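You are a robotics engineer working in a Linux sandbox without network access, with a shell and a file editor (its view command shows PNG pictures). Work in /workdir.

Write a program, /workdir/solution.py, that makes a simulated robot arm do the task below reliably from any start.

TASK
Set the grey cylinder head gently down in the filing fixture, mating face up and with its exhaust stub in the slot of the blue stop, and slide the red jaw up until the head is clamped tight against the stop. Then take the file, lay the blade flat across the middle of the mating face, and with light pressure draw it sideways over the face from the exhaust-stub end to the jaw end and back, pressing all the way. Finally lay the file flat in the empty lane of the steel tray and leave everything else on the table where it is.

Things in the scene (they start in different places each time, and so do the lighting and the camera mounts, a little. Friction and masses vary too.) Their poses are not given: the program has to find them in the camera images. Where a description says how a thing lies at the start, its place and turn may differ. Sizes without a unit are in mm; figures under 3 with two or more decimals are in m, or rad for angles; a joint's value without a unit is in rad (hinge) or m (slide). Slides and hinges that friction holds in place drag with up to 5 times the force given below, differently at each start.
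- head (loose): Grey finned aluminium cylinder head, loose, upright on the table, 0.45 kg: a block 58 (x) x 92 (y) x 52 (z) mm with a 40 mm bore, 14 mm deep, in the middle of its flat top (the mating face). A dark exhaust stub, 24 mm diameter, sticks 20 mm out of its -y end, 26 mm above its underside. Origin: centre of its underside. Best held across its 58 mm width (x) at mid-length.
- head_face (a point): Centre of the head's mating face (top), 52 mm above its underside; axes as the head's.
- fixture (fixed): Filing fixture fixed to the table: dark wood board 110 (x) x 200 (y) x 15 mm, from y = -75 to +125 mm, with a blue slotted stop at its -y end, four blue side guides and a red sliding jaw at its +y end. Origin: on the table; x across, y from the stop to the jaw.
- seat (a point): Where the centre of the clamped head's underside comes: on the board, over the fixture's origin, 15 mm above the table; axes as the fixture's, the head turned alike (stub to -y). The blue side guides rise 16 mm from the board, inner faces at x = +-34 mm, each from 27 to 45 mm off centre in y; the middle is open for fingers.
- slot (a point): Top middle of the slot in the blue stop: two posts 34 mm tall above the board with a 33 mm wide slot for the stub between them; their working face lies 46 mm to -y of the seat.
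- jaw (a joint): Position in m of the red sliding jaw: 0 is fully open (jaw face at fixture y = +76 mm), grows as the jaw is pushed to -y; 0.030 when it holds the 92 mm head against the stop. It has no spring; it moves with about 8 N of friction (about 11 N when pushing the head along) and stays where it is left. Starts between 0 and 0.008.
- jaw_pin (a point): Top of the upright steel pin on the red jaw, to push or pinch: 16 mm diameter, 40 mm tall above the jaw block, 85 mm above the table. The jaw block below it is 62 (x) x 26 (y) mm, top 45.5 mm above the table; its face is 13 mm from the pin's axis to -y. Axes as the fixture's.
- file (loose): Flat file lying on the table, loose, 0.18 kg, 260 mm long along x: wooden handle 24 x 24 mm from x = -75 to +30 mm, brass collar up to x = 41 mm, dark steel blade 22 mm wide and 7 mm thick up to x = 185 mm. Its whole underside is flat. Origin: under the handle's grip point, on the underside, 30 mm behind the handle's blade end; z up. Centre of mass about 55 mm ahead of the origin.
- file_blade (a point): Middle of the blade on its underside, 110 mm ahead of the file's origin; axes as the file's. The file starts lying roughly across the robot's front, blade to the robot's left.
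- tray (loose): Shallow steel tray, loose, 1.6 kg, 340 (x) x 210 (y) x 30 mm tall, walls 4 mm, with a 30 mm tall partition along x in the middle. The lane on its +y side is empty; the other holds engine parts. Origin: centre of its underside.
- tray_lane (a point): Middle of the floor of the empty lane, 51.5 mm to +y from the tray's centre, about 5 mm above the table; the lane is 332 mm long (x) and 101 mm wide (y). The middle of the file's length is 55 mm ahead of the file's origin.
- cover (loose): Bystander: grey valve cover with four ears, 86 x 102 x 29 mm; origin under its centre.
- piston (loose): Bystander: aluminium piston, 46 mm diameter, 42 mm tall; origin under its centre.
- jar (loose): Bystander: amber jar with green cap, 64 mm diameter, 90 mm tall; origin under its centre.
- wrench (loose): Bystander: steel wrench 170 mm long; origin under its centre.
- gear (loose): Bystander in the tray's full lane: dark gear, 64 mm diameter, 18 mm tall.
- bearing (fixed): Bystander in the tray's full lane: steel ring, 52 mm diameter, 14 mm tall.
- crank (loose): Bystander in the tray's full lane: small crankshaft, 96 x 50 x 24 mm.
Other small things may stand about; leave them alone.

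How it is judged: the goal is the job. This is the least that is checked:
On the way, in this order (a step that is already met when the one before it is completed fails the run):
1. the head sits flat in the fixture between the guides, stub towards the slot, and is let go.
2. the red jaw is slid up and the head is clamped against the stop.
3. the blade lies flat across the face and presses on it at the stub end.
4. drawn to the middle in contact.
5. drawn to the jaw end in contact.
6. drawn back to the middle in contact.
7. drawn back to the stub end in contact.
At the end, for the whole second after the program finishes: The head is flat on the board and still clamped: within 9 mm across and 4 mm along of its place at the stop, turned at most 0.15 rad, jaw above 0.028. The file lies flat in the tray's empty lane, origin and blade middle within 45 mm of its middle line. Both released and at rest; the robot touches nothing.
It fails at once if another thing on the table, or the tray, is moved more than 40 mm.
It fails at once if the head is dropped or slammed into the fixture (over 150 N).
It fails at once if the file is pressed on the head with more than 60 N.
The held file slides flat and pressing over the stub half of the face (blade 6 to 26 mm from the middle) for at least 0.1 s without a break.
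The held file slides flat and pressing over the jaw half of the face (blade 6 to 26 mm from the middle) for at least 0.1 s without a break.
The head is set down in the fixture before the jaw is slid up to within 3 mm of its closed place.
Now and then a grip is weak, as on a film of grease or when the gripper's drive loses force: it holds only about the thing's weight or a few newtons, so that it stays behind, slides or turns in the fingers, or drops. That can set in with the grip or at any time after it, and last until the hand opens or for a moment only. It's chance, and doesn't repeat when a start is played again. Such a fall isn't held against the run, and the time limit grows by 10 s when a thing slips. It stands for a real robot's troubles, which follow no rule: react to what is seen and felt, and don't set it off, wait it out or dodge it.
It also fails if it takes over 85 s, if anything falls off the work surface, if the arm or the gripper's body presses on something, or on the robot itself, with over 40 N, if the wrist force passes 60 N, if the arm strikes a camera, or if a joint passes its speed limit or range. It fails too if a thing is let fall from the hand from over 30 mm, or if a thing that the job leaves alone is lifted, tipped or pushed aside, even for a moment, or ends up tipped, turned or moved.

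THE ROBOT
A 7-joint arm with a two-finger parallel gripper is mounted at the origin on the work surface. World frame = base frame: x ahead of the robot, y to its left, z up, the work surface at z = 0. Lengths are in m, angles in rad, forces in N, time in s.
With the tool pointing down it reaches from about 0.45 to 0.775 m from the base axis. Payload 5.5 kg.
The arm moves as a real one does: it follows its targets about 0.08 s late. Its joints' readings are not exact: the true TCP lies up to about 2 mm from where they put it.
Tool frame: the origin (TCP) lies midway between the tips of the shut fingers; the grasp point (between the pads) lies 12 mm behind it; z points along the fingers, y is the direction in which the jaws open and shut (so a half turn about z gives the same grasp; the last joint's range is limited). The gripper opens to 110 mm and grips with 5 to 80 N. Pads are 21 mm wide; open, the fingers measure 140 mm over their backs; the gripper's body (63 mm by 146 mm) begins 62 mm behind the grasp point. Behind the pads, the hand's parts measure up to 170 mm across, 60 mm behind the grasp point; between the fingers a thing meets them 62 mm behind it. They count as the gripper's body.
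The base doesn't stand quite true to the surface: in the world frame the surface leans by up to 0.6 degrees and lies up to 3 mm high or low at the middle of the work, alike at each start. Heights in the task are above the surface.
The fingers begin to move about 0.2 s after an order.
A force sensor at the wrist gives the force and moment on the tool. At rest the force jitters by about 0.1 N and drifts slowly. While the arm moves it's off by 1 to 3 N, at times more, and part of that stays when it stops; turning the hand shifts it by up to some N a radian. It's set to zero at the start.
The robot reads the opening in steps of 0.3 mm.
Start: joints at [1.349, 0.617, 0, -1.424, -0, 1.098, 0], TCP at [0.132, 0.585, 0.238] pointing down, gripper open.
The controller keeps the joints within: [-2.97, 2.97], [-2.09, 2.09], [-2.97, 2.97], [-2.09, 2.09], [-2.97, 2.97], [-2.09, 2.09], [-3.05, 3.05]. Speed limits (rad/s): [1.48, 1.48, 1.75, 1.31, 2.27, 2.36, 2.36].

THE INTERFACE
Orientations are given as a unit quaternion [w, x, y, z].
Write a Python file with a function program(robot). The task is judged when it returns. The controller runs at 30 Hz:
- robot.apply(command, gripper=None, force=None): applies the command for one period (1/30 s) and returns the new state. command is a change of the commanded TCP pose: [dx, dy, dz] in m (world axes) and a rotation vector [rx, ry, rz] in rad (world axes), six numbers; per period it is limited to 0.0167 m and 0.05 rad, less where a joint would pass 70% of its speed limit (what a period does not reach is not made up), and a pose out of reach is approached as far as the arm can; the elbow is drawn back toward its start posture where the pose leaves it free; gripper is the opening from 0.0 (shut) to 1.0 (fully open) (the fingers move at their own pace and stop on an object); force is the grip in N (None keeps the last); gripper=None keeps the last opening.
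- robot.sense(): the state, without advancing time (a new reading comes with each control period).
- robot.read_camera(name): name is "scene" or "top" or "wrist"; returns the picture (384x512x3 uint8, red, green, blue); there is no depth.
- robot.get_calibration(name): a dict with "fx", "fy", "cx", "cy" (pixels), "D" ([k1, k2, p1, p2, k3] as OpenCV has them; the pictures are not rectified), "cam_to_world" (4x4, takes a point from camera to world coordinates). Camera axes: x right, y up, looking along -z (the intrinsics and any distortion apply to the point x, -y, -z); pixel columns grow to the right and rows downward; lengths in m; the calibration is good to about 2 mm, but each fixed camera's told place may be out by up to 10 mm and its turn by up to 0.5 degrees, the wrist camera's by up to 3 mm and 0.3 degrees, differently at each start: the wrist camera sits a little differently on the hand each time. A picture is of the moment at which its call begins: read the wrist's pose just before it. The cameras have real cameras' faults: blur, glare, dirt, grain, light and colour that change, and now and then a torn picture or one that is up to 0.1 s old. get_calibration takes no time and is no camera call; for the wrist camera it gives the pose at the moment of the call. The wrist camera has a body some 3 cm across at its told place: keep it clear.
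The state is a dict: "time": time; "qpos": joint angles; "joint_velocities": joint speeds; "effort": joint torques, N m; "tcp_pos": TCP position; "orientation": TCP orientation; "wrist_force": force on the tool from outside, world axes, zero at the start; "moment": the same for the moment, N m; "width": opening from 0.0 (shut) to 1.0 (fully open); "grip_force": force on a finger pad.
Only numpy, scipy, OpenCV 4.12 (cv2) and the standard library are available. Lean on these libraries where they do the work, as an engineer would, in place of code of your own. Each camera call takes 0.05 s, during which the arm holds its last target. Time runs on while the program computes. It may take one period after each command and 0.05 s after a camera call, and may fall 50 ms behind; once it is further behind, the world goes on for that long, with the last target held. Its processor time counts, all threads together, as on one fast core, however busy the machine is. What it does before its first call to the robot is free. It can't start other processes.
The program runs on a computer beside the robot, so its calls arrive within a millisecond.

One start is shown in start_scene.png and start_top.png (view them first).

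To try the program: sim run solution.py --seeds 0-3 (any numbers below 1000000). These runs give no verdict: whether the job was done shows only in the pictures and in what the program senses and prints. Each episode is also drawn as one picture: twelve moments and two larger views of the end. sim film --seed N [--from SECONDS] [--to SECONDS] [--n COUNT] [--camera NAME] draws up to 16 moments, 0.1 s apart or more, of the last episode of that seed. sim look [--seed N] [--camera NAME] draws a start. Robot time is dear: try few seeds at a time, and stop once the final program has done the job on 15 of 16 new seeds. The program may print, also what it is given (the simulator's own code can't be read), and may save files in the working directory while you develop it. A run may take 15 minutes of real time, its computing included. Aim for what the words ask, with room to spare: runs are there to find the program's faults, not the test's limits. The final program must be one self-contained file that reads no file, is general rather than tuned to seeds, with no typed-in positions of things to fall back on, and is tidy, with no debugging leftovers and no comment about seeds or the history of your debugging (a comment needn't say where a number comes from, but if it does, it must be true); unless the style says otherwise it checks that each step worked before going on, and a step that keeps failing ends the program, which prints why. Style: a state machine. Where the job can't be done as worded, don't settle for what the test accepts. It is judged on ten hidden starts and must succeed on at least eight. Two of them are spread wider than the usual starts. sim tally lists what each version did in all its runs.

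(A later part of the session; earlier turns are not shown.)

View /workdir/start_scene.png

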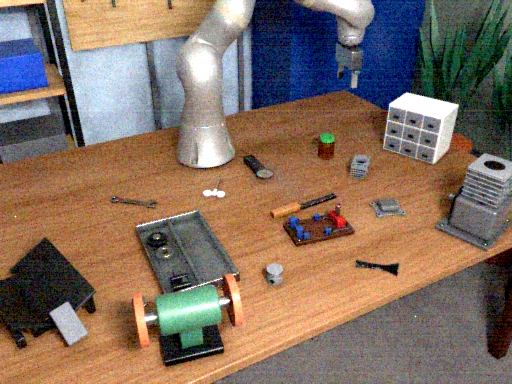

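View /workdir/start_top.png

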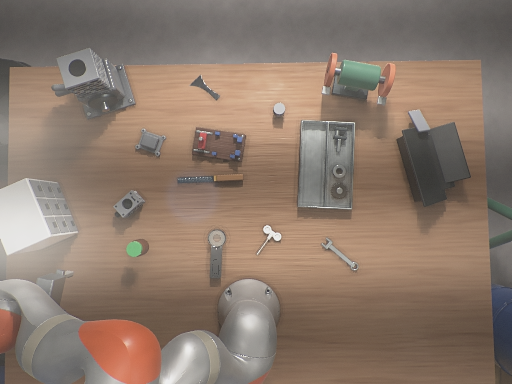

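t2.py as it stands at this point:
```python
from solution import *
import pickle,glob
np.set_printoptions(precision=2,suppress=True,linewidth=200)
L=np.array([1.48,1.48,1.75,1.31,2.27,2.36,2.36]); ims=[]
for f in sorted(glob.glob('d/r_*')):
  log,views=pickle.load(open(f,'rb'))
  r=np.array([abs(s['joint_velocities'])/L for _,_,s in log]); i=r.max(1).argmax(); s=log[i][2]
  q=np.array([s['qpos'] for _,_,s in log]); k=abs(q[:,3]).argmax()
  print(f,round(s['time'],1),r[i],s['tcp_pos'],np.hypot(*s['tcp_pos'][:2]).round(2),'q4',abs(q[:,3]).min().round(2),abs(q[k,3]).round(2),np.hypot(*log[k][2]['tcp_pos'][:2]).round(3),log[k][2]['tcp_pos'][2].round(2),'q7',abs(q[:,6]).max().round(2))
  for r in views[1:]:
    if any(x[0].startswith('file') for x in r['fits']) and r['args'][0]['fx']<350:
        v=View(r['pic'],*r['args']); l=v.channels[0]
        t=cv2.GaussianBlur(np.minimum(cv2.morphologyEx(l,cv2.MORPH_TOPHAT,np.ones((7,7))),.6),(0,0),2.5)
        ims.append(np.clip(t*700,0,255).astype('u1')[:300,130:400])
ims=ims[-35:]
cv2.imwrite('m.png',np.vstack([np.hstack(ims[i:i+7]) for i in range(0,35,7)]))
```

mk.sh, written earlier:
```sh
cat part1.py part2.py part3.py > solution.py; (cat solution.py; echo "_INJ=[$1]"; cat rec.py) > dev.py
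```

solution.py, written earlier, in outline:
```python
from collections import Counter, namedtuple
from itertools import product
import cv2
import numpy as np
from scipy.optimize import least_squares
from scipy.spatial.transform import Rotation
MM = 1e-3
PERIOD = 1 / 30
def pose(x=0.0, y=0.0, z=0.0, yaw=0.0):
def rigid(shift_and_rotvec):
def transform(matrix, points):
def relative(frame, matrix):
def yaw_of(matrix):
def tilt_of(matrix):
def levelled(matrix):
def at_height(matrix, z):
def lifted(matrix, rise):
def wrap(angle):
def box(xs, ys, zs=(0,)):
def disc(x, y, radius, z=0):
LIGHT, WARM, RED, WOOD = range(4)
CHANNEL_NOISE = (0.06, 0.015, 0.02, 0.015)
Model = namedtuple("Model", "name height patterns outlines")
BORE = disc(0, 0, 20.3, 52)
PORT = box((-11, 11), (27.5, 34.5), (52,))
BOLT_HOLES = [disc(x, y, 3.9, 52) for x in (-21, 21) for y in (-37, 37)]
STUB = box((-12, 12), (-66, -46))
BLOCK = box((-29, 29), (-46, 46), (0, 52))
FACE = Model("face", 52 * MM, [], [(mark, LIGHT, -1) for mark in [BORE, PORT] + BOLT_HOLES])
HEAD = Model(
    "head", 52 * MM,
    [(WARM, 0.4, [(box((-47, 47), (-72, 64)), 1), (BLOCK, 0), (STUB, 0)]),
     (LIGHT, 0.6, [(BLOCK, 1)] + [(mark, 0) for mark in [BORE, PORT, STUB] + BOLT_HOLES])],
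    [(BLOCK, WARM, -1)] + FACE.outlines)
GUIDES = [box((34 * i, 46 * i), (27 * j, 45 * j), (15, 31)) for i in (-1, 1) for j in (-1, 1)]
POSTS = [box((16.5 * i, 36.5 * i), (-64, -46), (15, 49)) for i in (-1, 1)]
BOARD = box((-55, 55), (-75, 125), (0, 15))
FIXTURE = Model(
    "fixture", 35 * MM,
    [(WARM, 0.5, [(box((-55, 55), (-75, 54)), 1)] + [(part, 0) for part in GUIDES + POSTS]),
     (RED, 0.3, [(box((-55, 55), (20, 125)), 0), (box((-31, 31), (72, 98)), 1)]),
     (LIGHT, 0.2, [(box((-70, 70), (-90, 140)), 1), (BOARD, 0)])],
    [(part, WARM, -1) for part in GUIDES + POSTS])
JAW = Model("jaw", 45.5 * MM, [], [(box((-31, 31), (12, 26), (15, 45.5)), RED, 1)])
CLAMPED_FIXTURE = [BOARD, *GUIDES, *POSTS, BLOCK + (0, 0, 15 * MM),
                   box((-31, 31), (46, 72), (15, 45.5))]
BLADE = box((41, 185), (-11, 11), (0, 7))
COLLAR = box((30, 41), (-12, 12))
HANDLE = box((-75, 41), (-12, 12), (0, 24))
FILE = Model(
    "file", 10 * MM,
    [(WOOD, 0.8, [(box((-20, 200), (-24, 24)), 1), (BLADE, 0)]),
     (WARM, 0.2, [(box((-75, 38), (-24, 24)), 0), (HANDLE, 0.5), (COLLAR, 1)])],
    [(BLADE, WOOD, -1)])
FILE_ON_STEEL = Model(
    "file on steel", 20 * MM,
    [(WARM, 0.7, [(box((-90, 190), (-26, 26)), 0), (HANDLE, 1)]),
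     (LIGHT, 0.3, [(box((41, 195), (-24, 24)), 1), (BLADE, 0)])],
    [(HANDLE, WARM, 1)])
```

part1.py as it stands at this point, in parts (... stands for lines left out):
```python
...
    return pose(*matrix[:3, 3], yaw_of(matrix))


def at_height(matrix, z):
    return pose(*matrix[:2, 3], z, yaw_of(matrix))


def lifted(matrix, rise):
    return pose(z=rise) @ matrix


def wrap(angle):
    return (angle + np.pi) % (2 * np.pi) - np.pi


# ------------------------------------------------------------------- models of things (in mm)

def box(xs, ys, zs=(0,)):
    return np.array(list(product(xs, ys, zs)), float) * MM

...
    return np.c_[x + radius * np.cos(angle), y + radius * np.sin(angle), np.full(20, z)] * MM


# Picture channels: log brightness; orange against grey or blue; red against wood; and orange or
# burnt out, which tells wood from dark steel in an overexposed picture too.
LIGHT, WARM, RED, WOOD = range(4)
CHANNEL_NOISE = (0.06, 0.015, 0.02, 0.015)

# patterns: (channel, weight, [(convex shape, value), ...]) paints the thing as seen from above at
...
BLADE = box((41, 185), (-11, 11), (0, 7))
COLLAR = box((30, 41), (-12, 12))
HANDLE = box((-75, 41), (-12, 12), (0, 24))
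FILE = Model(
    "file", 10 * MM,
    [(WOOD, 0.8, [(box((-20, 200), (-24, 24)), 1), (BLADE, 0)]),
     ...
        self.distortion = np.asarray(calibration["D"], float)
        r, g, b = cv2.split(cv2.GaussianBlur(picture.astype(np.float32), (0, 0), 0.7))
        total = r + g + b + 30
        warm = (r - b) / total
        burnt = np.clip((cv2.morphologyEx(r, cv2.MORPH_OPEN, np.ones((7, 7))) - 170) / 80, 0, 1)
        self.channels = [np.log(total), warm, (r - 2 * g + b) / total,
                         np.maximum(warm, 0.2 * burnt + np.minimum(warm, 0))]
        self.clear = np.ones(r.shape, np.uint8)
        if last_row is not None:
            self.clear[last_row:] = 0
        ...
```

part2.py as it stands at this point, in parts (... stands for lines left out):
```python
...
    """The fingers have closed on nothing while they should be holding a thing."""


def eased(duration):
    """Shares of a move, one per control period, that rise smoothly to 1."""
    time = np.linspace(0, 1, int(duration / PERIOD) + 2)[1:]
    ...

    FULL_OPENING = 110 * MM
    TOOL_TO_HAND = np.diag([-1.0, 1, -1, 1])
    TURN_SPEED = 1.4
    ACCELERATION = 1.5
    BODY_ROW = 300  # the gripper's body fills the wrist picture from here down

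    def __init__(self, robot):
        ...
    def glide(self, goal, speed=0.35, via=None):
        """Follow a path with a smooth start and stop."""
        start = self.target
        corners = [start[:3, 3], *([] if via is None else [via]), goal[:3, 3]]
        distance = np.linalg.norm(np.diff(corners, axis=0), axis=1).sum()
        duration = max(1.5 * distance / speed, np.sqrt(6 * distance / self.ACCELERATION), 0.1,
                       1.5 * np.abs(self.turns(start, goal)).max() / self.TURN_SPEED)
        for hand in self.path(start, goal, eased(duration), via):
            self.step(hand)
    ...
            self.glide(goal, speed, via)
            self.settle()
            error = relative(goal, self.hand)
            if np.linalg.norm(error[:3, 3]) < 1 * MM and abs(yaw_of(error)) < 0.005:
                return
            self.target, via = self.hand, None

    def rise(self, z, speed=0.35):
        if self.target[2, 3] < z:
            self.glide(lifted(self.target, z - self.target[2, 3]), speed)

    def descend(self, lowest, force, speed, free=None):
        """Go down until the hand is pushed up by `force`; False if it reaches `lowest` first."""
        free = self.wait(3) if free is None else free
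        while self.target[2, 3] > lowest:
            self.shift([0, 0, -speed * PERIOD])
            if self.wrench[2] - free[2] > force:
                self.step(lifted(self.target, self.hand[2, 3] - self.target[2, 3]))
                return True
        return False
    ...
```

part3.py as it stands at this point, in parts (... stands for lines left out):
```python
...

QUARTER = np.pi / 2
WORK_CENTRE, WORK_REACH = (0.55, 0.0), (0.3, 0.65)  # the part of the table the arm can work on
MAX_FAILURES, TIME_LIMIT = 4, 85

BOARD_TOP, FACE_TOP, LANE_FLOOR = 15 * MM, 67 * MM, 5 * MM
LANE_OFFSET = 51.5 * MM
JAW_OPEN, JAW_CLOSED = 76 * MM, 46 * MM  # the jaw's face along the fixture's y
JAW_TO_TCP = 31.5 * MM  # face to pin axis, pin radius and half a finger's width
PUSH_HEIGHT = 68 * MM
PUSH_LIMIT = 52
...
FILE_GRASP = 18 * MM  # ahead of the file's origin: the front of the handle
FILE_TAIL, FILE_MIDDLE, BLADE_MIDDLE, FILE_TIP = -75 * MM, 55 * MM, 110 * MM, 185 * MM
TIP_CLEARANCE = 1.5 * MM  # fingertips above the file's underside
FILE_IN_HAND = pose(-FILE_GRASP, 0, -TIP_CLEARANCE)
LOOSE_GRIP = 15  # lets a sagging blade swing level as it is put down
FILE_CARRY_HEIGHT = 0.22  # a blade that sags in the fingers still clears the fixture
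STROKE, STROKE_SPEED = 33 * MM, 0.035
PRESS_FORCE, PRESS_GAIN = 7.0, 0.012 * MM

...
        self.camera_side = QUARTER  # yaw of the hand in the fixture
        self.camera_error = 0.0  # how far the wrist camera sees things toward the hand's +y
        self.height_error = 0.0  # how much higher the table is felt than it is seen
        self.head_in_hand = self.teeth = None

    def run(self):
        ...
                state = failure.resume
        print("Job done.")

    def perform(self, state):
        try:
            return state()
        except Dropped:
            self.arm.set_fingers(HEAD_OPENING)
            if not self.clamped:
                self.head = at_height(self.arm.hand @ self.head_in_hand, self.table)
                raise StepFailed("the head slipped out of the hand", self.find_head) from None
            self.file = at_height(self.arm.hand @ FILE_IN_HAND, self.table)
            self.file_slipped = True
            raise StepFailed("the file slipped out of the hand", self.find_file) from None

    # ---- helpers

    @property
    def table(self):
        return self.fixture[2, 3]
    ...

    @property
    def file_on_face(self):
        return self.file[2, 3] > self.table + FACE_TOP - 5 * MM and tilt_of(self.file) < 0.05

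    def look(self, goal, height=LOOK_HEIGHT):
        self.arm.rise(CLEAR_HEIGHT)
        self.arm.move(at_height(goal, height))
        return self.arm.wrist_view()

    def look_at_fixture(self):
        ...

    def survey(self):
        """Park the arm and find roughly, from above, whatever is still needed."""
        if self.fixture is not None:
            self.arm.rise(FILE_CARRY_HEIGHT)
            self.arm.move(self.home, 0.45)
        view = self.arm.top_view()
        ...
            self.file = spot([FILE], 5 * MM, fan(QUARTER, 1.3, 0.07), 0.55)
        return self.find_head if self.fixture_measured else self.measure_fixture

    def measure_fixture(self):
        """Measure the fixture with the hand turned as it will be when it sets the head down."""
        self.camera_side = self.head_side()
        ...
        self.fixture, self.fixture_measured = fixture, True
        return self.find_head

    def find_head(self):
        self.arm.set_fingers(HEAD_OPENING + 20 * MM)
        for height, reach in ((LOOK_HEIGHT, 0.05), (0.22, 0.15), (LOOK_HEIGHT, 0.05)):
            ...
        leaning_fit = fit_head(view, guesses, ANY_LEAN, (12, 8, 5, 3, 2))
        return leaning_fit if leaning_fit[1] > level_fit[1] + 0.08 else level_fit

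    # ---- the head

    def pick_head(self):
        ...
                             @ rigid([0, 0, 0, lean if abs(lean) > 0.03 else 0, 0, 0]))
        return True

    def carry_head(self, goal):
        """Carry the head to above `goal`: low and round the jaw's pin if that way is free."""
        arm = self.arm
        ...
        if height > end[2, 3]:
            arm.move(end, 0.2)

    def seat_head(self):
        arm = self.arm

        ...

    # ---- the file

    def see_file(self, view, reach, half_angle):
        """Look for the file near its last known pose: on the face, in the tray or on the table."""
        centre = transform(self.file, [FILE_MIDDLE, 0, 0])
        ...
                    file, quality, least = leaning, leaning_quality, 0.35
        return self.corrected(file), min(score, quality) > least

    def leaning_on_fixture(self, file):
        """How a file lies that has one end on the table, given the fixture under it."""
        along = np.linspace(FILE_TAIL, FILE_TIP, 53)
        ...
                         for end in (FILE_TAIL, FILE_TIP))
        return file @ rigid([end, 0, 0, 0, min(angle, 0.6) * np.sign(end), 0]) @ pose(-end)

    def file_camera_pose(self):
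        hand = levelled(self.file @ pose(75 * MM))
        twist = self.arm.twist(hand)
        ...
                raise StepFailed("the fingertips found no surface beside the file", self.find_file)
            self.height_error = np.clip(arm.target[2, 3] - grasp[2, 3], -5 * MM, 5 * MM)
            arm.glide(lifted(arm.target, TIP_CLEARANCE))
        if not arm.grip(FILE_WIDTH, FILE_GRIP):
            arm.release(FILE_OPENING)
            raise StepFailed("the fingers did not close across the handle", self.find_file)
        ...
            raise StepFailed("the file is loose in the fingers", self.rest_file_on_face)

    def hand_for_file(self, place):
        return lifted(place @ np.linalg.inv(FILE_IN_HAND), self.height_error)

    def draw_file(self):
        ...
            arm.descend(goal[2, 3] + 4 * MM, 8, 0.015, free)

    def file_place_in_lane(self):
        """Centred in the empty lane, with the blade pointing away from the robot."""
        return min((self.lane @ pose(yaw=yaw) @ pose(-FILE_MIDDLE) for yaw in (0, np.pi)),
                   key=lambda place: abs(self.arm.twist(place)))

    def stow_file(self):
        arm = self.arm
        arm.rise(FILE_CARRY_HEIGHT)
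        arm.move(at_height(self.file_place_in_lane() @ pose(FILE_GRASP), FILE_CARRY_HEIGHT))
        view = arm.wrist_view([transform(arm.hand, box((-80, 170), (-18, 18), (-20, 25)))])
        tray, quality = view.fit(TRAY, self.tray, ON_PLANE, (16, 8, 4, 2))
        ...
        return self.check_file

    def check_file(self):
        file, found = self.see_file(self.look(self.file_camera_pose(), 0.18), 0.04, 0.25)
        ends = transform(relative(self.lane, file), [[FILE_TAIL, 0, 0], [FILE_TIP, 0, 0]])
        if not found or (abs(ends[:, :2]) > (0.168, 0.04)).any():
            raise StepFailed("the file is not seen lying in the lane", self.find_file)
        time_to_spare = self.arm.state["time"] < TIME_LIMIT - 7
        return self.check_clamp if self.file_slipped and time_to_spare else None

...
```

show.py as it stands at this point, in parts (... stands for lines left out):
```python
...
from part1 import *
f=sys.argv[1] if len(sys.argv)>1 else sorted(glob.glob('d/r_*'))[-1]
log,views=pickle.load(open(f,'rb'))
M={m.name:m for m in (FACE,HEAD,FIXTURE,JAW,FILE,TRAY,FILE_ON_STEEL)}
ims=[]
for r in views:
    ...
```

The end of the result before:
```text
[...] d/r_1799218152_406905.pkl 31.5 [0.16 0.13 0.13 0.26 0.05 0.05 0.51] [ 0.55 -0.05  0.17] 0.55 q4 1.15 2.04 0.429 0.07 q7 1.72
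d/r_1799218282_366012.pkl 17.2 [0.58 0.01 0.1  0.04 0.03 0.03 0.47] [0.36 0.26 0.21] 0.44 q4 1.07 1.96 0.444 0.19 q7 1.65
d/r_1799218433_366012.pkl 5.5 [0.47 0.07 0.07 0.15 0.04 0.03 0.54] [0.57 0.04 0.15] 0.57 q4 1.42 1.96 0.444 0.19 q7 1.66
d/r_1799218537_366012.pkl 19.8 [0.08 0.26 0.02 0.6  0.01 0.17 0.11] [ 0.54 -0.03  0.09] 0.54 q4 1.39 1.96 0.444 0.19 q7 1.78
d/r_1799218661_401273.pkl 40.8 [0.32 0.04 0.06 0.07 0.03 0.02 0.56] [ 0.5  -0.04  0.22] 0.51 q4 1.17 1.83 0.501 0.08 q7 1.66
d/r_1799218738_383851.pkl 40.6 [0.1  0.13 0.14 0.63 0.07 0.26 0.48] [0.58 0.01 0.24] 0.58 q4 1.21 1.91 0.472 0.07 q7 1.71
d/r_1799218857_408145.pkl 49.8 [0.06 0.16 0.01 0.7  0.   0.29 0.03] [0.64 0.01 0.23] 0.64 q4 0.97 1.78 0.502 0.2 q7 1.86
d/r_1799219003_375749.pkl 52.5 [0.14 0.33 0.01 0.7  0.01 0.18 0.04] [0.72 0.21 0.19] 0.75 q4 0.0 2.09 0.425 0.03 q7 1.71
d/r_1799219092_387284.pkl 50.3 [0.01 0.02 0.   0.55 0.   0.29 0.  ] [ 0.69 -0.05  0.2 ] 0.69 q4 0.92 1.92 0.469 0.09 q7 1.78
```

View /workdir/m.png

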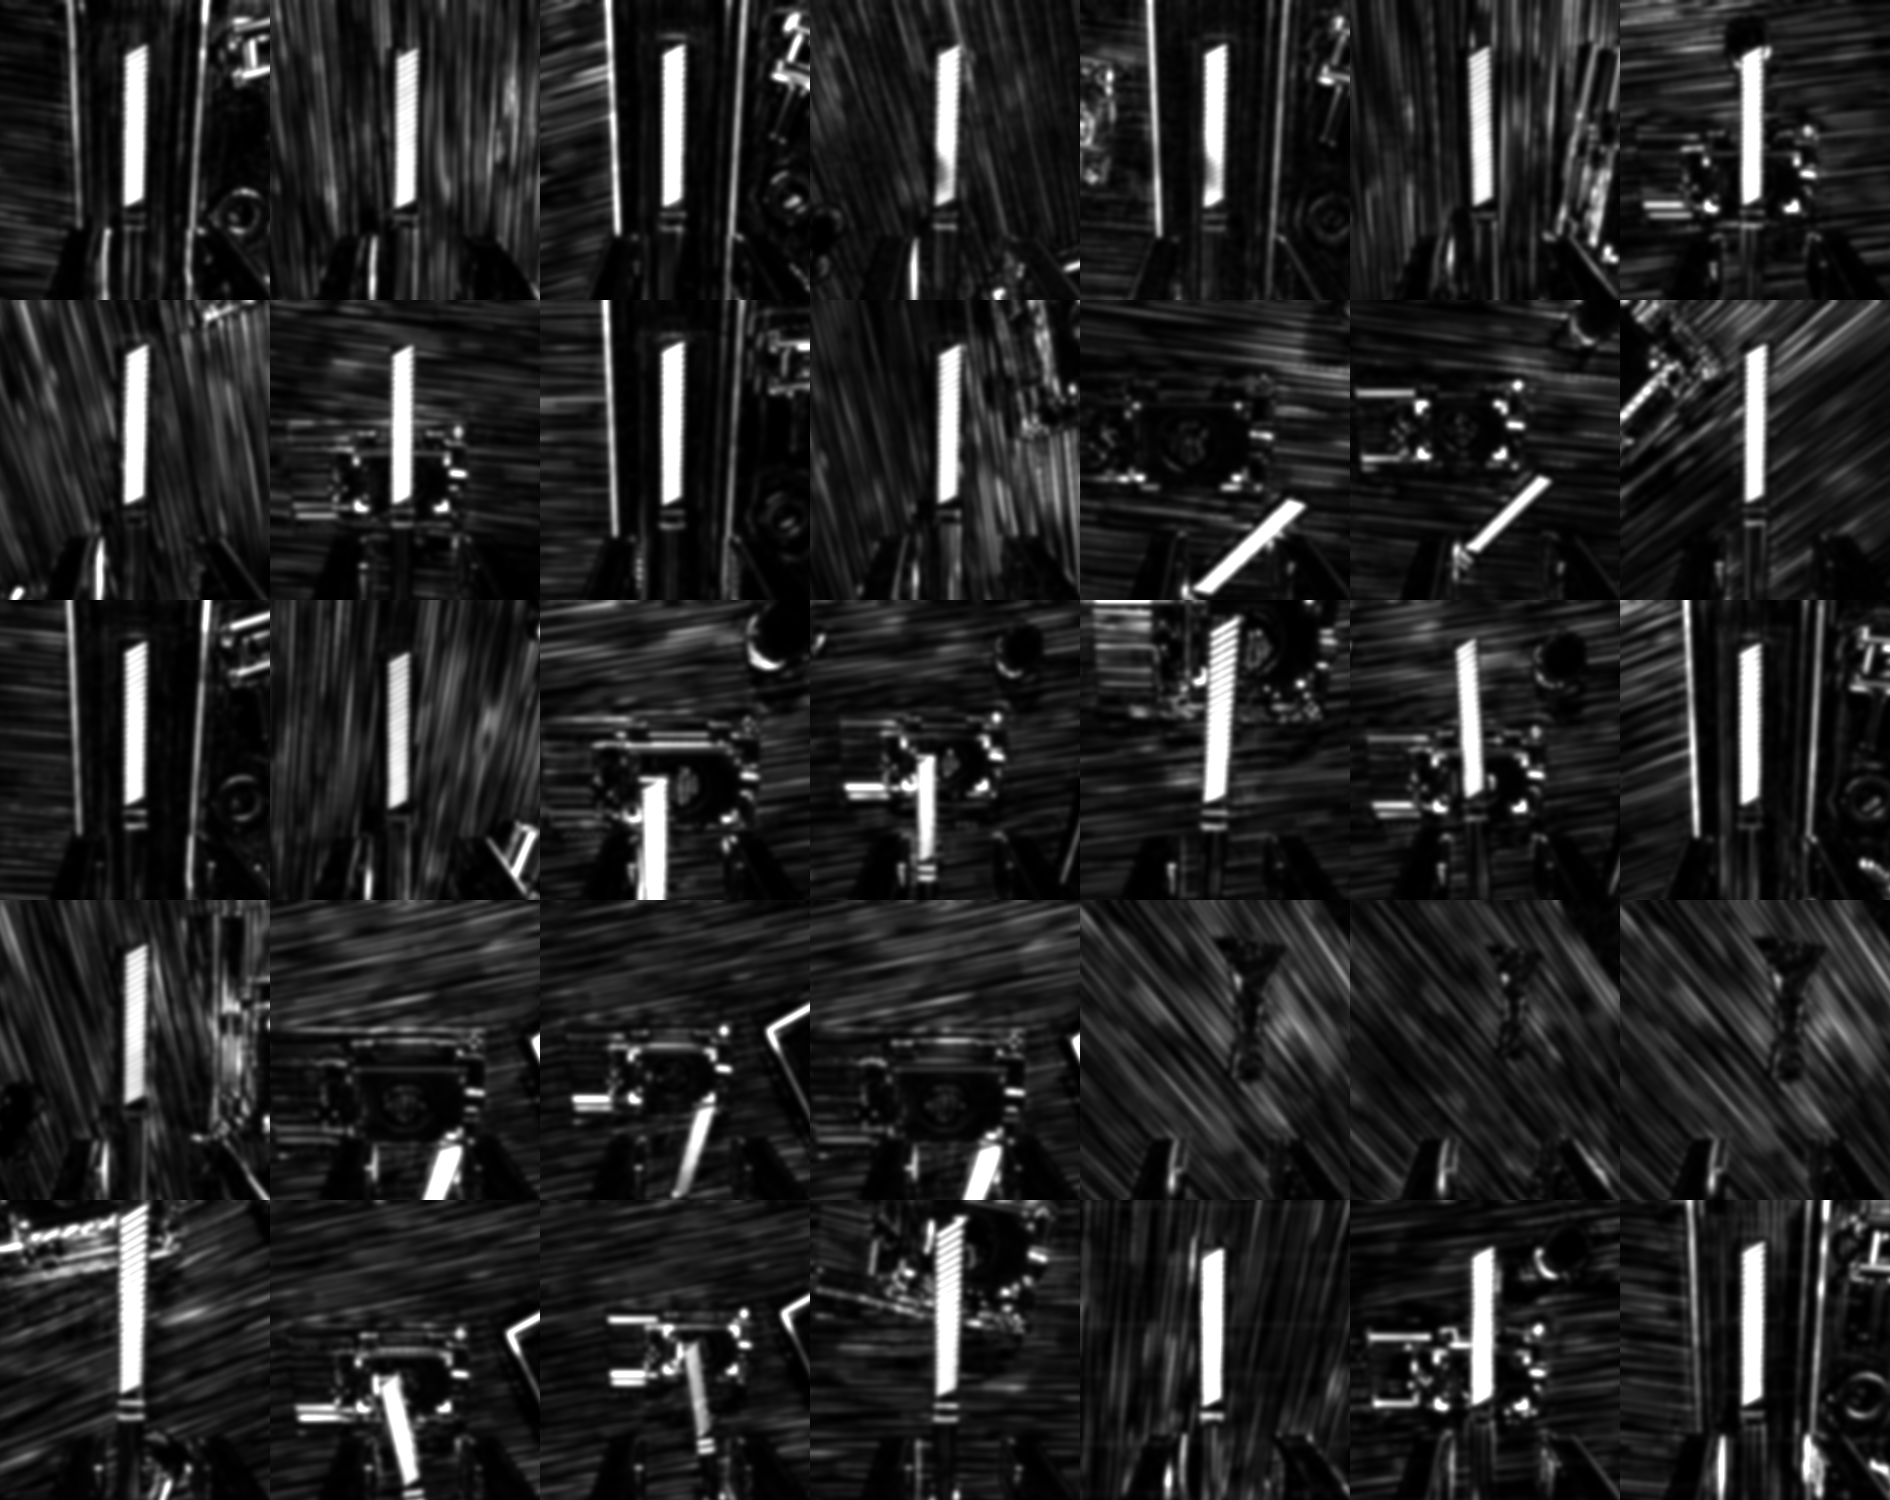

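```bash
cd /workdir; python3 - <<'E'
def rep(s,a,b):
    assert a in s,a
    return s.replace(a,b)
s=open('part1.py').read()
s=rep(s,'''def at_height(matrix, z):
    return pose(*matrix[:2, 3], z, yaw_of(matrix))


def lifted(matrix, rise):
    return pose(z=rise) @ matrix
''','''def lifted(matrix, rise):
    return pose(z=rise) @ matrix


def at_height(matrix, z):
    return lifted(matrix, z - matrix[2, 3])


def radius_of(matrix):
    return np.hypot(*matrix[:2, 3])
''')
s=rep(s,'''# Picture channels: log brightness; orange against grey or blue; red against wood; and orange or
# burnt out, which tells wood from dark steel in an overexposed picture too.
LIGHT, WARM, RED, WOOD = range(4)
CHANNEL_NOISE = (0.06, 0.015, 0.02, 0.015)''','''# Picture channels: log brightness; orange against grey or blue; red against wood; orange or burnt
# out, which tells wood from dark steel in an overexposed picture too; density of fine bright lines.
LIGHT, WARM, RED, WOOD, LINES = range(5)
CHANNEL_NOISE = (0.06, 0.015, 0.02, 0.015, 0.02)''')
a=s.index("FILE = Model("); b=s.index("JAR =")
s=s[:a]+'''TEETH = np.array([(44, 8, 7), (52, -8, 7), (183, -8, 7), (175, 8, 7)]) * MM
BLADE_ON_WOOD = [(box((-20, 200), (-24, 24)), 1), (BLADE, 0)]
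ORANGE_HANDLE = [(box((-75, 38), (-24, 24)), 0), (HANDLE, 0.5), (COLLAR, 1)]
FILE_FROM_AFAR = Model("file", 10 * MM, [(WOOD, 0.8, BLADE_ON_WOOD), (WARM, 0.2, ORANGE_HANDLE)],
                       [(BLADE, WOOD, -1)])
FILE = Model(
    "file", 10 * MM,
    [(LINES, 0.6, [(box((20, 200), (-22, 22)), 0), (TEETH, 1)]),
     (WOOD, 0.25, BLADE_ON_WOOD), (WARM, 0.15, ORANGE_HANDLE)],
    [(TEETH, LINES, 1), (BLADE, WOOD, -1)])

'''+s[b:]
s=rep(s,'''        warm = (r - b) / total
        burnt = np.clip((cv2.morphologyEx(r, cv2.MORPH_OPEN, np.ones((7, 7))) - 170) / 80, 0, 1)
        self.channels = [np.log(total), warm, (r - 2 * g + b) / total,
                         np.maximum(warm, 0.2 * burnt + np.minimum(warm, 0))]
''','''        light, warm, patch = np.log(total), (r - b) / total, np.ones((7, 7))
        burnt = np.clip((cv2.morphologyEx(r, cv2.MORPH_OPEN, patch) - 170) / 80, 0, 1)
        lines = np.minimum(cv2.morphologyEx(light, cv2.MORPH_TOPHAT, patch), 0.6)
        self.channels = [light, warm, (r - 2 * g + b) / total,
                         np.maximum(warm, 0.2 * burnt + np.minimum(warm, 0)),
                         cv2.GaussianBlur(lines, (0, 0), 2.5)]
''')
open('part1.py','w').write(s)

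s=open('part2.py').read()
s=rep(s,'''def eased(''','''class OutOfReach(Exception):
    """The arm cannot get to the pose it was sent to."""


def eased(''')
s=rep(s,"    TURN_SPEED = 1.4\n    ACCELERATION = 1.5\n","    NEAREST, FARTHEST = 0.44, 0.76  # from the base axis, with the hand pointing down\n    TURN_SPEED, RADIAL_SPEED, ACCELERATION = 1.4, 0.22, 1.5\n")
s=rep(s,'''        corners = [start[:3, 3], *([] if via is None else [via]), goal[:3, 3]]
        distance = np.linalg.norm(np.diff(corners, axis=0), axis=1).sum()
        duration = max(1.5 * distance / speed, np.sqrt(6 * distance / self.ACCELERATION), 0.1,
''','''        points = np.array([hand[:3, 3] for hand in self.path(start, goal, eased(0.5), via)])
        steps = np.linalg.norm(np.diff(points, axis=0), axis=1)
        radial_steps = abs(np.diff(np.hypot(points[:, 0], points[:, 1])))
        duration = max(len(points) * max(steps.max() / speed, radial_steps.max() / self.RADIAL_SPEED),
                       np.sqrt(6 * steps.sum() / self.ACCELERATION), 0.1,
''')
s=rep(s,'''            if np.linalg.norm(error[:3, 3]) < 1 * MM and abs(yaw_of(error)) < 0.005:
                return
            self.target, via = self.hand, None
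''','''            if np.linalg.norm(error[:3, 3]) < 1 * MM and abs(yaw_of(error)) < 0.005:
                return
            self.target, via = self.hand, None
        if np.linalg.norm(error[:3, 3]) > 5 * MM or abs(yaw_of(error)) > 0.05:
            raise OutOfReach

    def within_reach(self, goal):
        """The nearest pose to `goal` that the arm reaches with room to spare."""
        radius = radius_of(goal)
        outward = np.clip(radius, self.NEAREST, self.FARTHEST) / radius - 1
        goal = pose(*(outward * goal[:2, 3])) @ levelled(goal)
        return goal @ pose(yaw=np.clip(self.twist(goal), -2.6, 2.6) - self.twist(goal))
''')
s=rep(s,"lifted(self.target, z - self.target[2, 3])","at_height(self.target, z)")
s=rep(s,"lifted(self.target, self.hand[2, 3] - self.target[2, 3])","at_height(self.target, self.hand[2, 3])")
open('part2.py','w').write(s)

s=open('part3.py').read()
a=s.index("    def perform"); b=s.index("    # ---- helpers")
s=s[:a]+'''    def perform(self, state):
        try:
            return state()
        except OutOfReach:
            raise StepFailed("the arm cannot reach there", state) from None
        except Dropped:
            self.arm.set_fingers(Arm.FULL_OPENING)
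            below = at_height(levelled(self.arm.hand @ self.in_hand), self.table)
            if not self.clamped:
                self.head = below
                raise StepFailed("the head slipped out of the hand", self.search_head) from None
            self.file, self.file_slipped = below, True
            raise StepFailed("the file slipped out of the hand", self.search_file) from None

'''+s[b:]
s=s.replace("self.head_in_hand","self.in_hand").replace("np.linalg.inv(FILE_IN_HAND)","np.linalg.inv(self.in_hand)")
s=rep(s,"FILE_IN_HAND = pose(-FILE_GRASP, 0, -TIP_CLEARANCE)\n","")
s=rep(s,"        self.in_hand = self.teeth = None","        self.in_hand = None  # pose of the held thing in the hand frame\n        self.teeth = None  # how the held blade looked when the fingers closed")
s=rep(s,"self.arm.move(at_height(goal, height))\n        return","self.arm.move(at_height(self.arm.within_reach(goal), height))\n        return")
a=s.index("        def spot("); b=s.index("    def measure_fixture")
s=s[:a]+'''        def spot(model, cell, yaws, least_score, centre=WORK_CENTRE, reach=WORK_REACH):
            found, score = view.search(model, centre, reach, cell, yaws)
            if score < least_score:
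                raise StepFailed(f"no {model.name} to be seen from above", self.survey)
            return view.fit(model, found, ON_PLANE, (3, 2, 2))[0]

        if self.clamped:
            self.file = spot(FILE_FROM_AFAR, 5 * MM, all_round(80), 0.45, self.file[:2, 3],
                             (0.25, 0.25))
            return self.search_file
        self.head = spot(HEAD, 5 * MM, all_round(24), 0.55)
        if self.fixture_measured:
            return self.find_head
        self.fixture = spot(FIXTURE, 6 * MM, all_round(36), 0.45)
        self.file = spot(FILE_FROM_AFAR, 5 * MM, fan(QUARTER, 1.3, 0.07), 0.55)
        self.jar, _ = view.search(JAR, *JAR_AREA, 5 * MM, [0])
        tray = spot(TRAY, 10 * MM, fan(0, QUARTER, 0.1), 0.6)
        self.tray = min((tray, tray @ pose(yaw=np.pi)),
                        key=lambda turned: view.brightness(turned, EMPTY_LANE).std())
        return self.measure_fixture

'''+s[b:]
s=rep(s,"MAX_FAILURES, TIME","JAR_AREA = (0.45, 0.0), (0.35, 0.65)\nMAX_FAILURES, TIME")
s=s.replace("JAR_AREA = (0.45, 0.0), (0.35, 0.65)\n","").replace("view.search(JAR, *JAR_AREA,","view.search(JAR, WORK_CENTRE, np.add(WORK_REACH, 0.1),")
s=rep(s,"LANE_OFFSET = 51.5 * MM\n","LANE_OFFSET = 51.5 * MM\nEMPTY_LANE = box((-150, 150), (20, 85), (5,))\n")
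s=rep(s,'''        if self.fixture is not None:
            self.arm.rise''','''        if not np.allclose(self.arm.target, self.home):
            self.arm.rise''')
a=s.index("    def find_head"); b=s.index("    # ---- the head")
s=s[:a]+'''    def see_head(self, height, reach):
        """Look for the head near its last known pose and update that; False if it is not seen."""
        self.arm.set_fingers(Arm.FULL_OPENING)
        view = self.look(self.head @ pose(yaw=self.head_side()) @ pose(-30 * MM), height)
        rough, _ = view.search(HEAD, self.head[:2, 3], (reach, reach), 3 * MM, all_round(40),
                               self.table)
        head, quality = fit_head(view, [rough], LEVEL)
        if quality < SURE_HEAD_FIT:  # it may have come to rest on top of something
            guesses = [view.aligned(rough @ pose(0, 0, rise * MM, yaw), rough, [0, 0, HEAD.height])
                       for rise, yaw in product((0, 15, 30), (0, np.pi))]
            leaning, leaning_quality = fit_head(view, guesses, ANY_LEAN, (12, 8, 5, 3, 2))
            if leaning_quality > quality + 0.08:
                head, quality = leaning, leaning_quality
        if quality < GOOD_HEAD_FIT:
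            return False
        head = min((head, head @ pose(yaw=np.pi)),
                   key=lambda turned: view.brightness(turned, PORT).mean())
        self.head = self.corrected(head)
        return True

    def search_head(self):
        if not self.see_head(0.21, 0.15):
            raise StepFailed("no upright head is seen around here", self.survey)
        return self.find_head

    def find_head(self):
        if not self.see_head(LOOK_HEIGHT, 0.05):
            raise StepFailed("the head is not seen where it was expected", self.search_head)
        return self.pick_head

'''+s[b:]
a=s.index("    def carry_head"); b=s.index("    def seat_head")
s=s[:a]+'''    def way_is_free(self, start, end, via):
        """True if the head, carried low, stays within reach and off the jaw's pin and the jar."""
        obstacles = ((self.fixture @ pose(0, 85 * MM), 18 * MM), (self.jar, 52 * MM))
        nearest = min(Arm.NEAREST, radius_of(start) - 5 * MM)
        for hand, (centre, radius) in product(self.arm.path(start, end, eased(1), via), obstacles):
            point = relative(hand @ self.in_hand, centre)[:2, 3]
            clearance = min(np.linalg.norm(point - np.clip(point, *part)) for part in HELD_HEAD)
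            if clearance < radius or radius_of(hand) < nearest:
                return False
        return True

    def carry_head(self, goal):
        """Carry the head to above `goal`: low and round the jaw's pin if that way is free."""
        arm = self.arm
        low = self.table - self.in_hand[2, 3] + HEAD_LOW
        start, end = at_height(arm.target, low), at_height(goal, low)
        detours = [None]
        if max(relative(self.fixture, hand)[1, 3] for hand in (start, end)) > 0.06:
            beside = at_height(self.fixture, low)
            detours = [transform(beside, [x, 0.03, 0]) for x in (-0.2, -0.15, -0.1)] + detours
        for via in detours:
            if self.way_is_free(start, end, via):
                arm.rise(low, 0.25)
                arm.move(end, via=via)
                return
        arm.rise(low + HEAD_HIGH - HEAD_LOW, 0.25)
        arm.move(at_height(end, arm.target[2, 3]))
        arm.move(end, 0.2)

'''+s[b:]
a=s.index("    def see_file"); b=s.index("    def leaning_on_fixture")
s=s[:a]+'''    def see_file(self, ahead, height, reach, half_angle):
        """Look for the file near its last known pose and update that; False if it is not seen."""
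        centre = transform(self.file, [FILE_MIDDLE, 0, 0])
        in_tray = (abs(relative(self.tray, pose(*centre))[:2, 3]) < TRAY_BODY.max(0)[:2]).all()
        base = self.table + (FACE_TOP if self.file_on_face else LANE_FLOOR if in_tray else 0)
        view = self.look(self.file @ pose(ahead), base + height)
        rough, score = view.search(FILE, centre, (reach, reach), 4 * MM,
                                   fan(yaw_of(self.file), half_angle), base)
        file, quality = view.fit(FILE, rough, ON_PLANE)
        leaning = self.leaning_on_fixture(file)
        if self.file_slipped and base == self.table and tilt_of(leaning) > 0.04:
            leaning, leaning_quality = view.fit(
                FILE, view.aligned(leaning, file, BLADE.mean(0)), ON_PLANE, (12, 7, 4, 2))
            if leaning_quality > quality - 0.1:
                file, quality = leaning, leaning_quality
        if score < 0.42 or (quality < 0.3 and score < 0.55):
            return False
        self.file = self.corrected(file)
        return True

'''+s[b:]
a=s.index("    def file_camera_pose"); b=s.index("        if not arm.grip(FILE_WIDTH")
s=s[:a]+'''    def search_file(self):
        self.arm.set_fingers(Arm.FULL_OPENING)
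        self.file = at_height(levelled(self.file), self.table)
        if not self.see_file(30 * MM, 0.26, 0.16, 1.1):
            raise StepFailed("the file is not seen around here", self.survey)
        return self.find_file

    def find_file(self):
        self.arm.set_fingers(FILE_OPENING)
        if not self.see_file(*CLOSE_LOOK_AT_FILE):
            raise StepFailed("the file is not seen where it was expected", self.search_file)
        return self.pick_file

    def pick_file(self):
        arm = self.arm
        leaning = tilt_of(self.file) > 0.04
        underside = levelled(self.file @ pose(FILE_GRASP))
        self.in_hand = relative(lifted(underside, TIP_CLEARANCE), self.file)
        arm.glide(lifted(underside, 50 * MM))
        if self.file_on_face:
            arm.move(self.hand_for_file(self.file), 0.1)
        elif leaning:
            arm.move(lifted(underside, 25 * MM), 0.15)
            if arm.descend(self.hand_for_file(self.file)[2, 3], 4, 0.015):
                arm.glide(lifted(arm.target, TIP_CLEARANCE))
        else:
            arm.move(lifted(underside, 11 * MM), 0.15)
            if not arm.land(underside[2, 3] + 2 * MM):
                raise StepFailed("the fingertips found no surface beside the file", self.find_file)
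            self.height_error = np.clip(arm.target[2, 3] - underside[2, 3], -5 * MM, 5 * MM)
            arm.glide(lifted(arm.target, TIP_CLEARANCE))
'''+s[b:]
s=rep(s,"tilt_of(self.file) < 0.05","tilt_of(self.file) < 0.04")
s=rep(s,"STROKE, STROKE_SPEED =","CLOSE_LOOK_AT_FILE = (75 * MM, 0.18, 0.045, 0.25)  # hand ahead and above; shift and turn searched\nSTROKE, STROKE_SPEED =")
s=rep(s,'''        file, found = self.see_file(self.look(self.file_camera_pose(), 0.18), 0.04, 0.25)
        ends = transform(relative(self.lane, file), [[FILE_TAIL, 0, 0], [FILE_TIP, 0, 0]])
        if not found or (abs(ends[:, :2]) > (0.168, 0.04)).any():
            raise StepFailed("the file is not seen lying in the lane", self.find_file)
''','''        if not self.see_file(*CLOSE_LOOK_AT_FILE):
            raise StepFailed("the file is not seen in the tray", self.search_file)
        ends = transform(relative(self.lane, self.file), [[FILE_TAIL, 0, 0], [FILE_TIP, 0, 0]])
        if (abs(ends[:, :2]) > (0.168, 0.04)).any():
            raise StepFailed("the file does not lie within the lane", self.find_file)
''')
s=rep(s,"arm.move(at_height(self.file_place_in_lane() @ pose(FILE_GRASP), FILE_CARRY_HEIGHT))","above = arm.within_reach(self.file_place_in_lane() @ pose(FILE_GRASP))\n        arm.move(at_height(above, FILE_CARRY_HEIGHT))")
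s=rep(s,'''        return min((self.lane @ pose(yaw=yaw) @ pose(-FILE_MIDDLE) for yaw in (0, np.pi)),
                   key=lambda place: abs(self.arm.twist(place)))
''','''        place = min((self.lane @ pose(yaw=yaw) @ pose(-FILE_MIDDLE) for yaw in (0, np.pi)),
                    key=lambda place: abs(self.arm.twist(place)))
        too_near = Arm.NEAREST - radius_of(place @ pose(FILE_GRASP))
        return place @ pose(np.clip(1.5 * too_near, 0, 22 * MM))
''').replace('"""Centred in the empty lane, with the blade pointing away from the robot."""','"""As near the middle of the empty lane as the arm reaches, blade away from the robot."""')
s=rep(s,"goal = levelled(self.head_spot @ np.linalg.inv(self.in_hand))","goal = self.head_spot @ np.linalg.inv(self.in_hand)")
open('part3.py','w').write(s)
E
sed -i 's/,FILE_ON_STEEL//' show.py; sh mk.sh
cat > t2.py <<'E'
from solution import *
import pickle,glob
ims=[]
for f in sorted(glob.glob('d/r_*')):
  log,views=pickle.load(open(f,'rb'))
  for r in views[1:]:
    fs=[x for x in r['fits'] if x[0].startswith('file')]
    if fs and r['args'][0]['fx']<350:
        v=View(r['pic'],*r['args']); n,g,T,q,a=fs[0]; h=r['state']['tcp_pos']
        wide=h[2]-g[2,3]>.24
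        R,s=v.search(FILE,h if wide else transform(g,[.055,0,0]),(.16,.16) if wide else (.045,.045),.004,fan(yaw_of(g),1.1 if wide else .25),g[2,3]); T2,q2=v.fit(FILE,R,ON_PLANE); d=relative(T,T2)
        print(f[-10:],round(r['t'],1),n,'wide' if wide else '',f'{q:.2f} -> score {s:.2f} q {q2:.2f}',(d[:2,3]*1e3).round(1),round(yaw_of(d),3))
E
OMP_NUM_THREADS=1 python3 t2.py; OMP_NUM_THREADS=1 python3 - <<'E'
s=open('/workdir/t.py').read() if 0 else None
E
```

```text
516.69.pkl 24.7 file  0.99 -> score 0.77 q 0.85 [-0.   0.1] -0.0
516.69.pkl 28.2 file  0.98 -> score 0.51 q 0.54 [-37.5   0.1] -0.006
516.69.pkl 29.0 file  0.84 -> score 0.48 q 0.49 [-38.2  -0.5] 0.003
516.69.pkl 32.6 file  0.70 -> score 0.47 q 0.39 [-34.    0.6] -0.01
516.69.pkl 34.8 file  0.71 -> score 0.47 q 0.34 [-33.8   0.5] -0.01
516.69.pkl 40.2 file  0.73 -> score 0.44 q 0.49 [-31.7  -0.1] 0.0
516.69.pkl 40.8 file  0.78 -> score 0.46 q 0.47 [-32.3  -0.5] 0.004
042.56.pkl 30.3 file  0.96 -> score 0.83 q 0.95 [0.1 0.2] -0.001
042.56.pkl 57.9 file on steel  0.51 -> score 0.79 q 0.62 [ 2.3 -0.5] -0.03
371336.pkl 26.2 file  0.96 -> score 0.82 q 0.76 [ 0.  -0.1] 0.0
371336.pkl 51.0 file on steel  0.77 -> score 0.82 q 0.64 [-7.6 -0.1] -0.004
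381784.pkl 31.8 file  0.75 -> score 0.81 q 0.71 [ 0.1 -1.1] 0.007
381784.pkl 57.9 file on steel  0.61 -> score 0.81 q 0.63 [ 2.3 -0.5] -0.0
396386.pkl 28.6 file  0.95 -> score 0.78 q 0.86 [ 0.2 -0.1] 0.0
396386.pkl 54.3 file on steel  0.91 -> score 0.82 q 0.61 [2.2 0.7] -0.003
406905.pkl 33.3 file  0.95 -> score 0.85 q 0.81 [ 0.2 -0.7] 0.005
406905.pkl 58.7 file on steel  0.95 -> score 0.83 q 0.72 [ 2.5 -0.2] 0.0
366012.pkl 52.8 file  1.00 -> score 0.84 q 0.88 [0.1 0. ] -0.0
366012.pkl 68.6 file  0.83 -> score 0.76 q 0.89 [0.2 0.5] -0.003
401273.pkl 34.3 file  0.90 -> score 0.84 q 0.72 [ 0.1 -0.5] 0.003
401273.pkl 49.5 file  0.62 -> score 0.73 q 0.67 [ 0.3 -0.8] 0.011
401273.pkl 68.4 file on steel  0.82 -> score 0.78 q 0.62 [2.7 0.7] -0.0
383851.pkl 27.9 file  0.89 -> score 0.89 q 0.83 [ 0.2 -0.1] 0.0
383851.pkl 38.5 file  0.29 -> score 0.23 q 0.12 [-5.3 32. ] -0.307
383851.pkl 39.9 file wide 0.59 -> score 0.84 q 0.72 [0.2 3.1] -0.0
383851.pkl 41.8 file  0.62 -> score 0.90 q 0.71 [0.2 2. ] -0.008
383851.pkl 65.8 file on steel  0.74 -> score 0.80 q 0.62 [2.3 0.1] -0.004
408145.pkl 31.0 file  0.92 -> score 0.85 q 0.77 [1.9 0.1] -0.001
408145.pkl 48.1 file  0.24 -> score 0.37 q 0.26 [-49.5 -39.9] 0.162
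408145.pkl 49.1 file wide 0.47 -> score 0.73 q 0.54 [-7.1  3.8] -0.041
408145.pkl 50.6 file  0.49 -> score 0.76 q 0.53 [-3.  -0.6] 0.008
408145.pkl 63.7 file  0.41 -> score 0.74 q 0.65 [2.4 1.3] -0.01
408145.pkl 79.8 file on steel  0.96 -> score 0.79 q 0.58 [ 2.3 -0.1] 0.004
375749.pkl 29.2 file  0.97 -> score 0.84 q 0.81 [ 0.  -0.1] 0.001
375749.pkl 43.2 file  0.29 -> score 0.21 q 0.06 [ -5.1 -12.9] -0.221
375749.pkl 44.2 file wide 0.23 -> score 0.61 q 0.61 [   3.7 -160.4] 0.748
375749.pkl 45.3 file  0.26 -> score 0.24 q 0.07 [ -4.4 -22.7] -0.137
375749.pkl 54.9 file  0.23 -> score 0.24 q 0.12 [-35.4 -10.1] -0.142
375749.pkl 57.1 file wide 0.31 -> score 0.41 q 0.15 [  56.6 -161.3] 0.603
375749.pkl 59.3 file  0.25 -> score 0.24 q 0.12 [-34.5 -10.2] -0.143
375749.pkl 69.0 file  0.62 -> score 0.74 q 0.54 [8.3 2.1] -0.049
375749.pkl 81.5 file  0.30 -> score 0.44 q 0.36 [-39.4 -50.7] 0.247
375749.pkl 82.5 file wide 0.46 -> score 0.63 q 0.58 [0.5 1.9] -0.027
375749.pkl 83.9 file  0.45 -> score 0.69 q 0.49 [-0.1 -2.5] 0.066
387284.pkl 33.7 file  0.76 -> score 0.80 q 0.76 [ 0.3 -0.3] 0.0
387284.pkl 49.9 file  0.65 -> score 0.78 q 0.54 [1.6 0.7] -0.009
387284.pkl 67.0 file on steel  0.92 -> score 0.80 q 0.70 [ 1.8 -0.3] -0.0
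```

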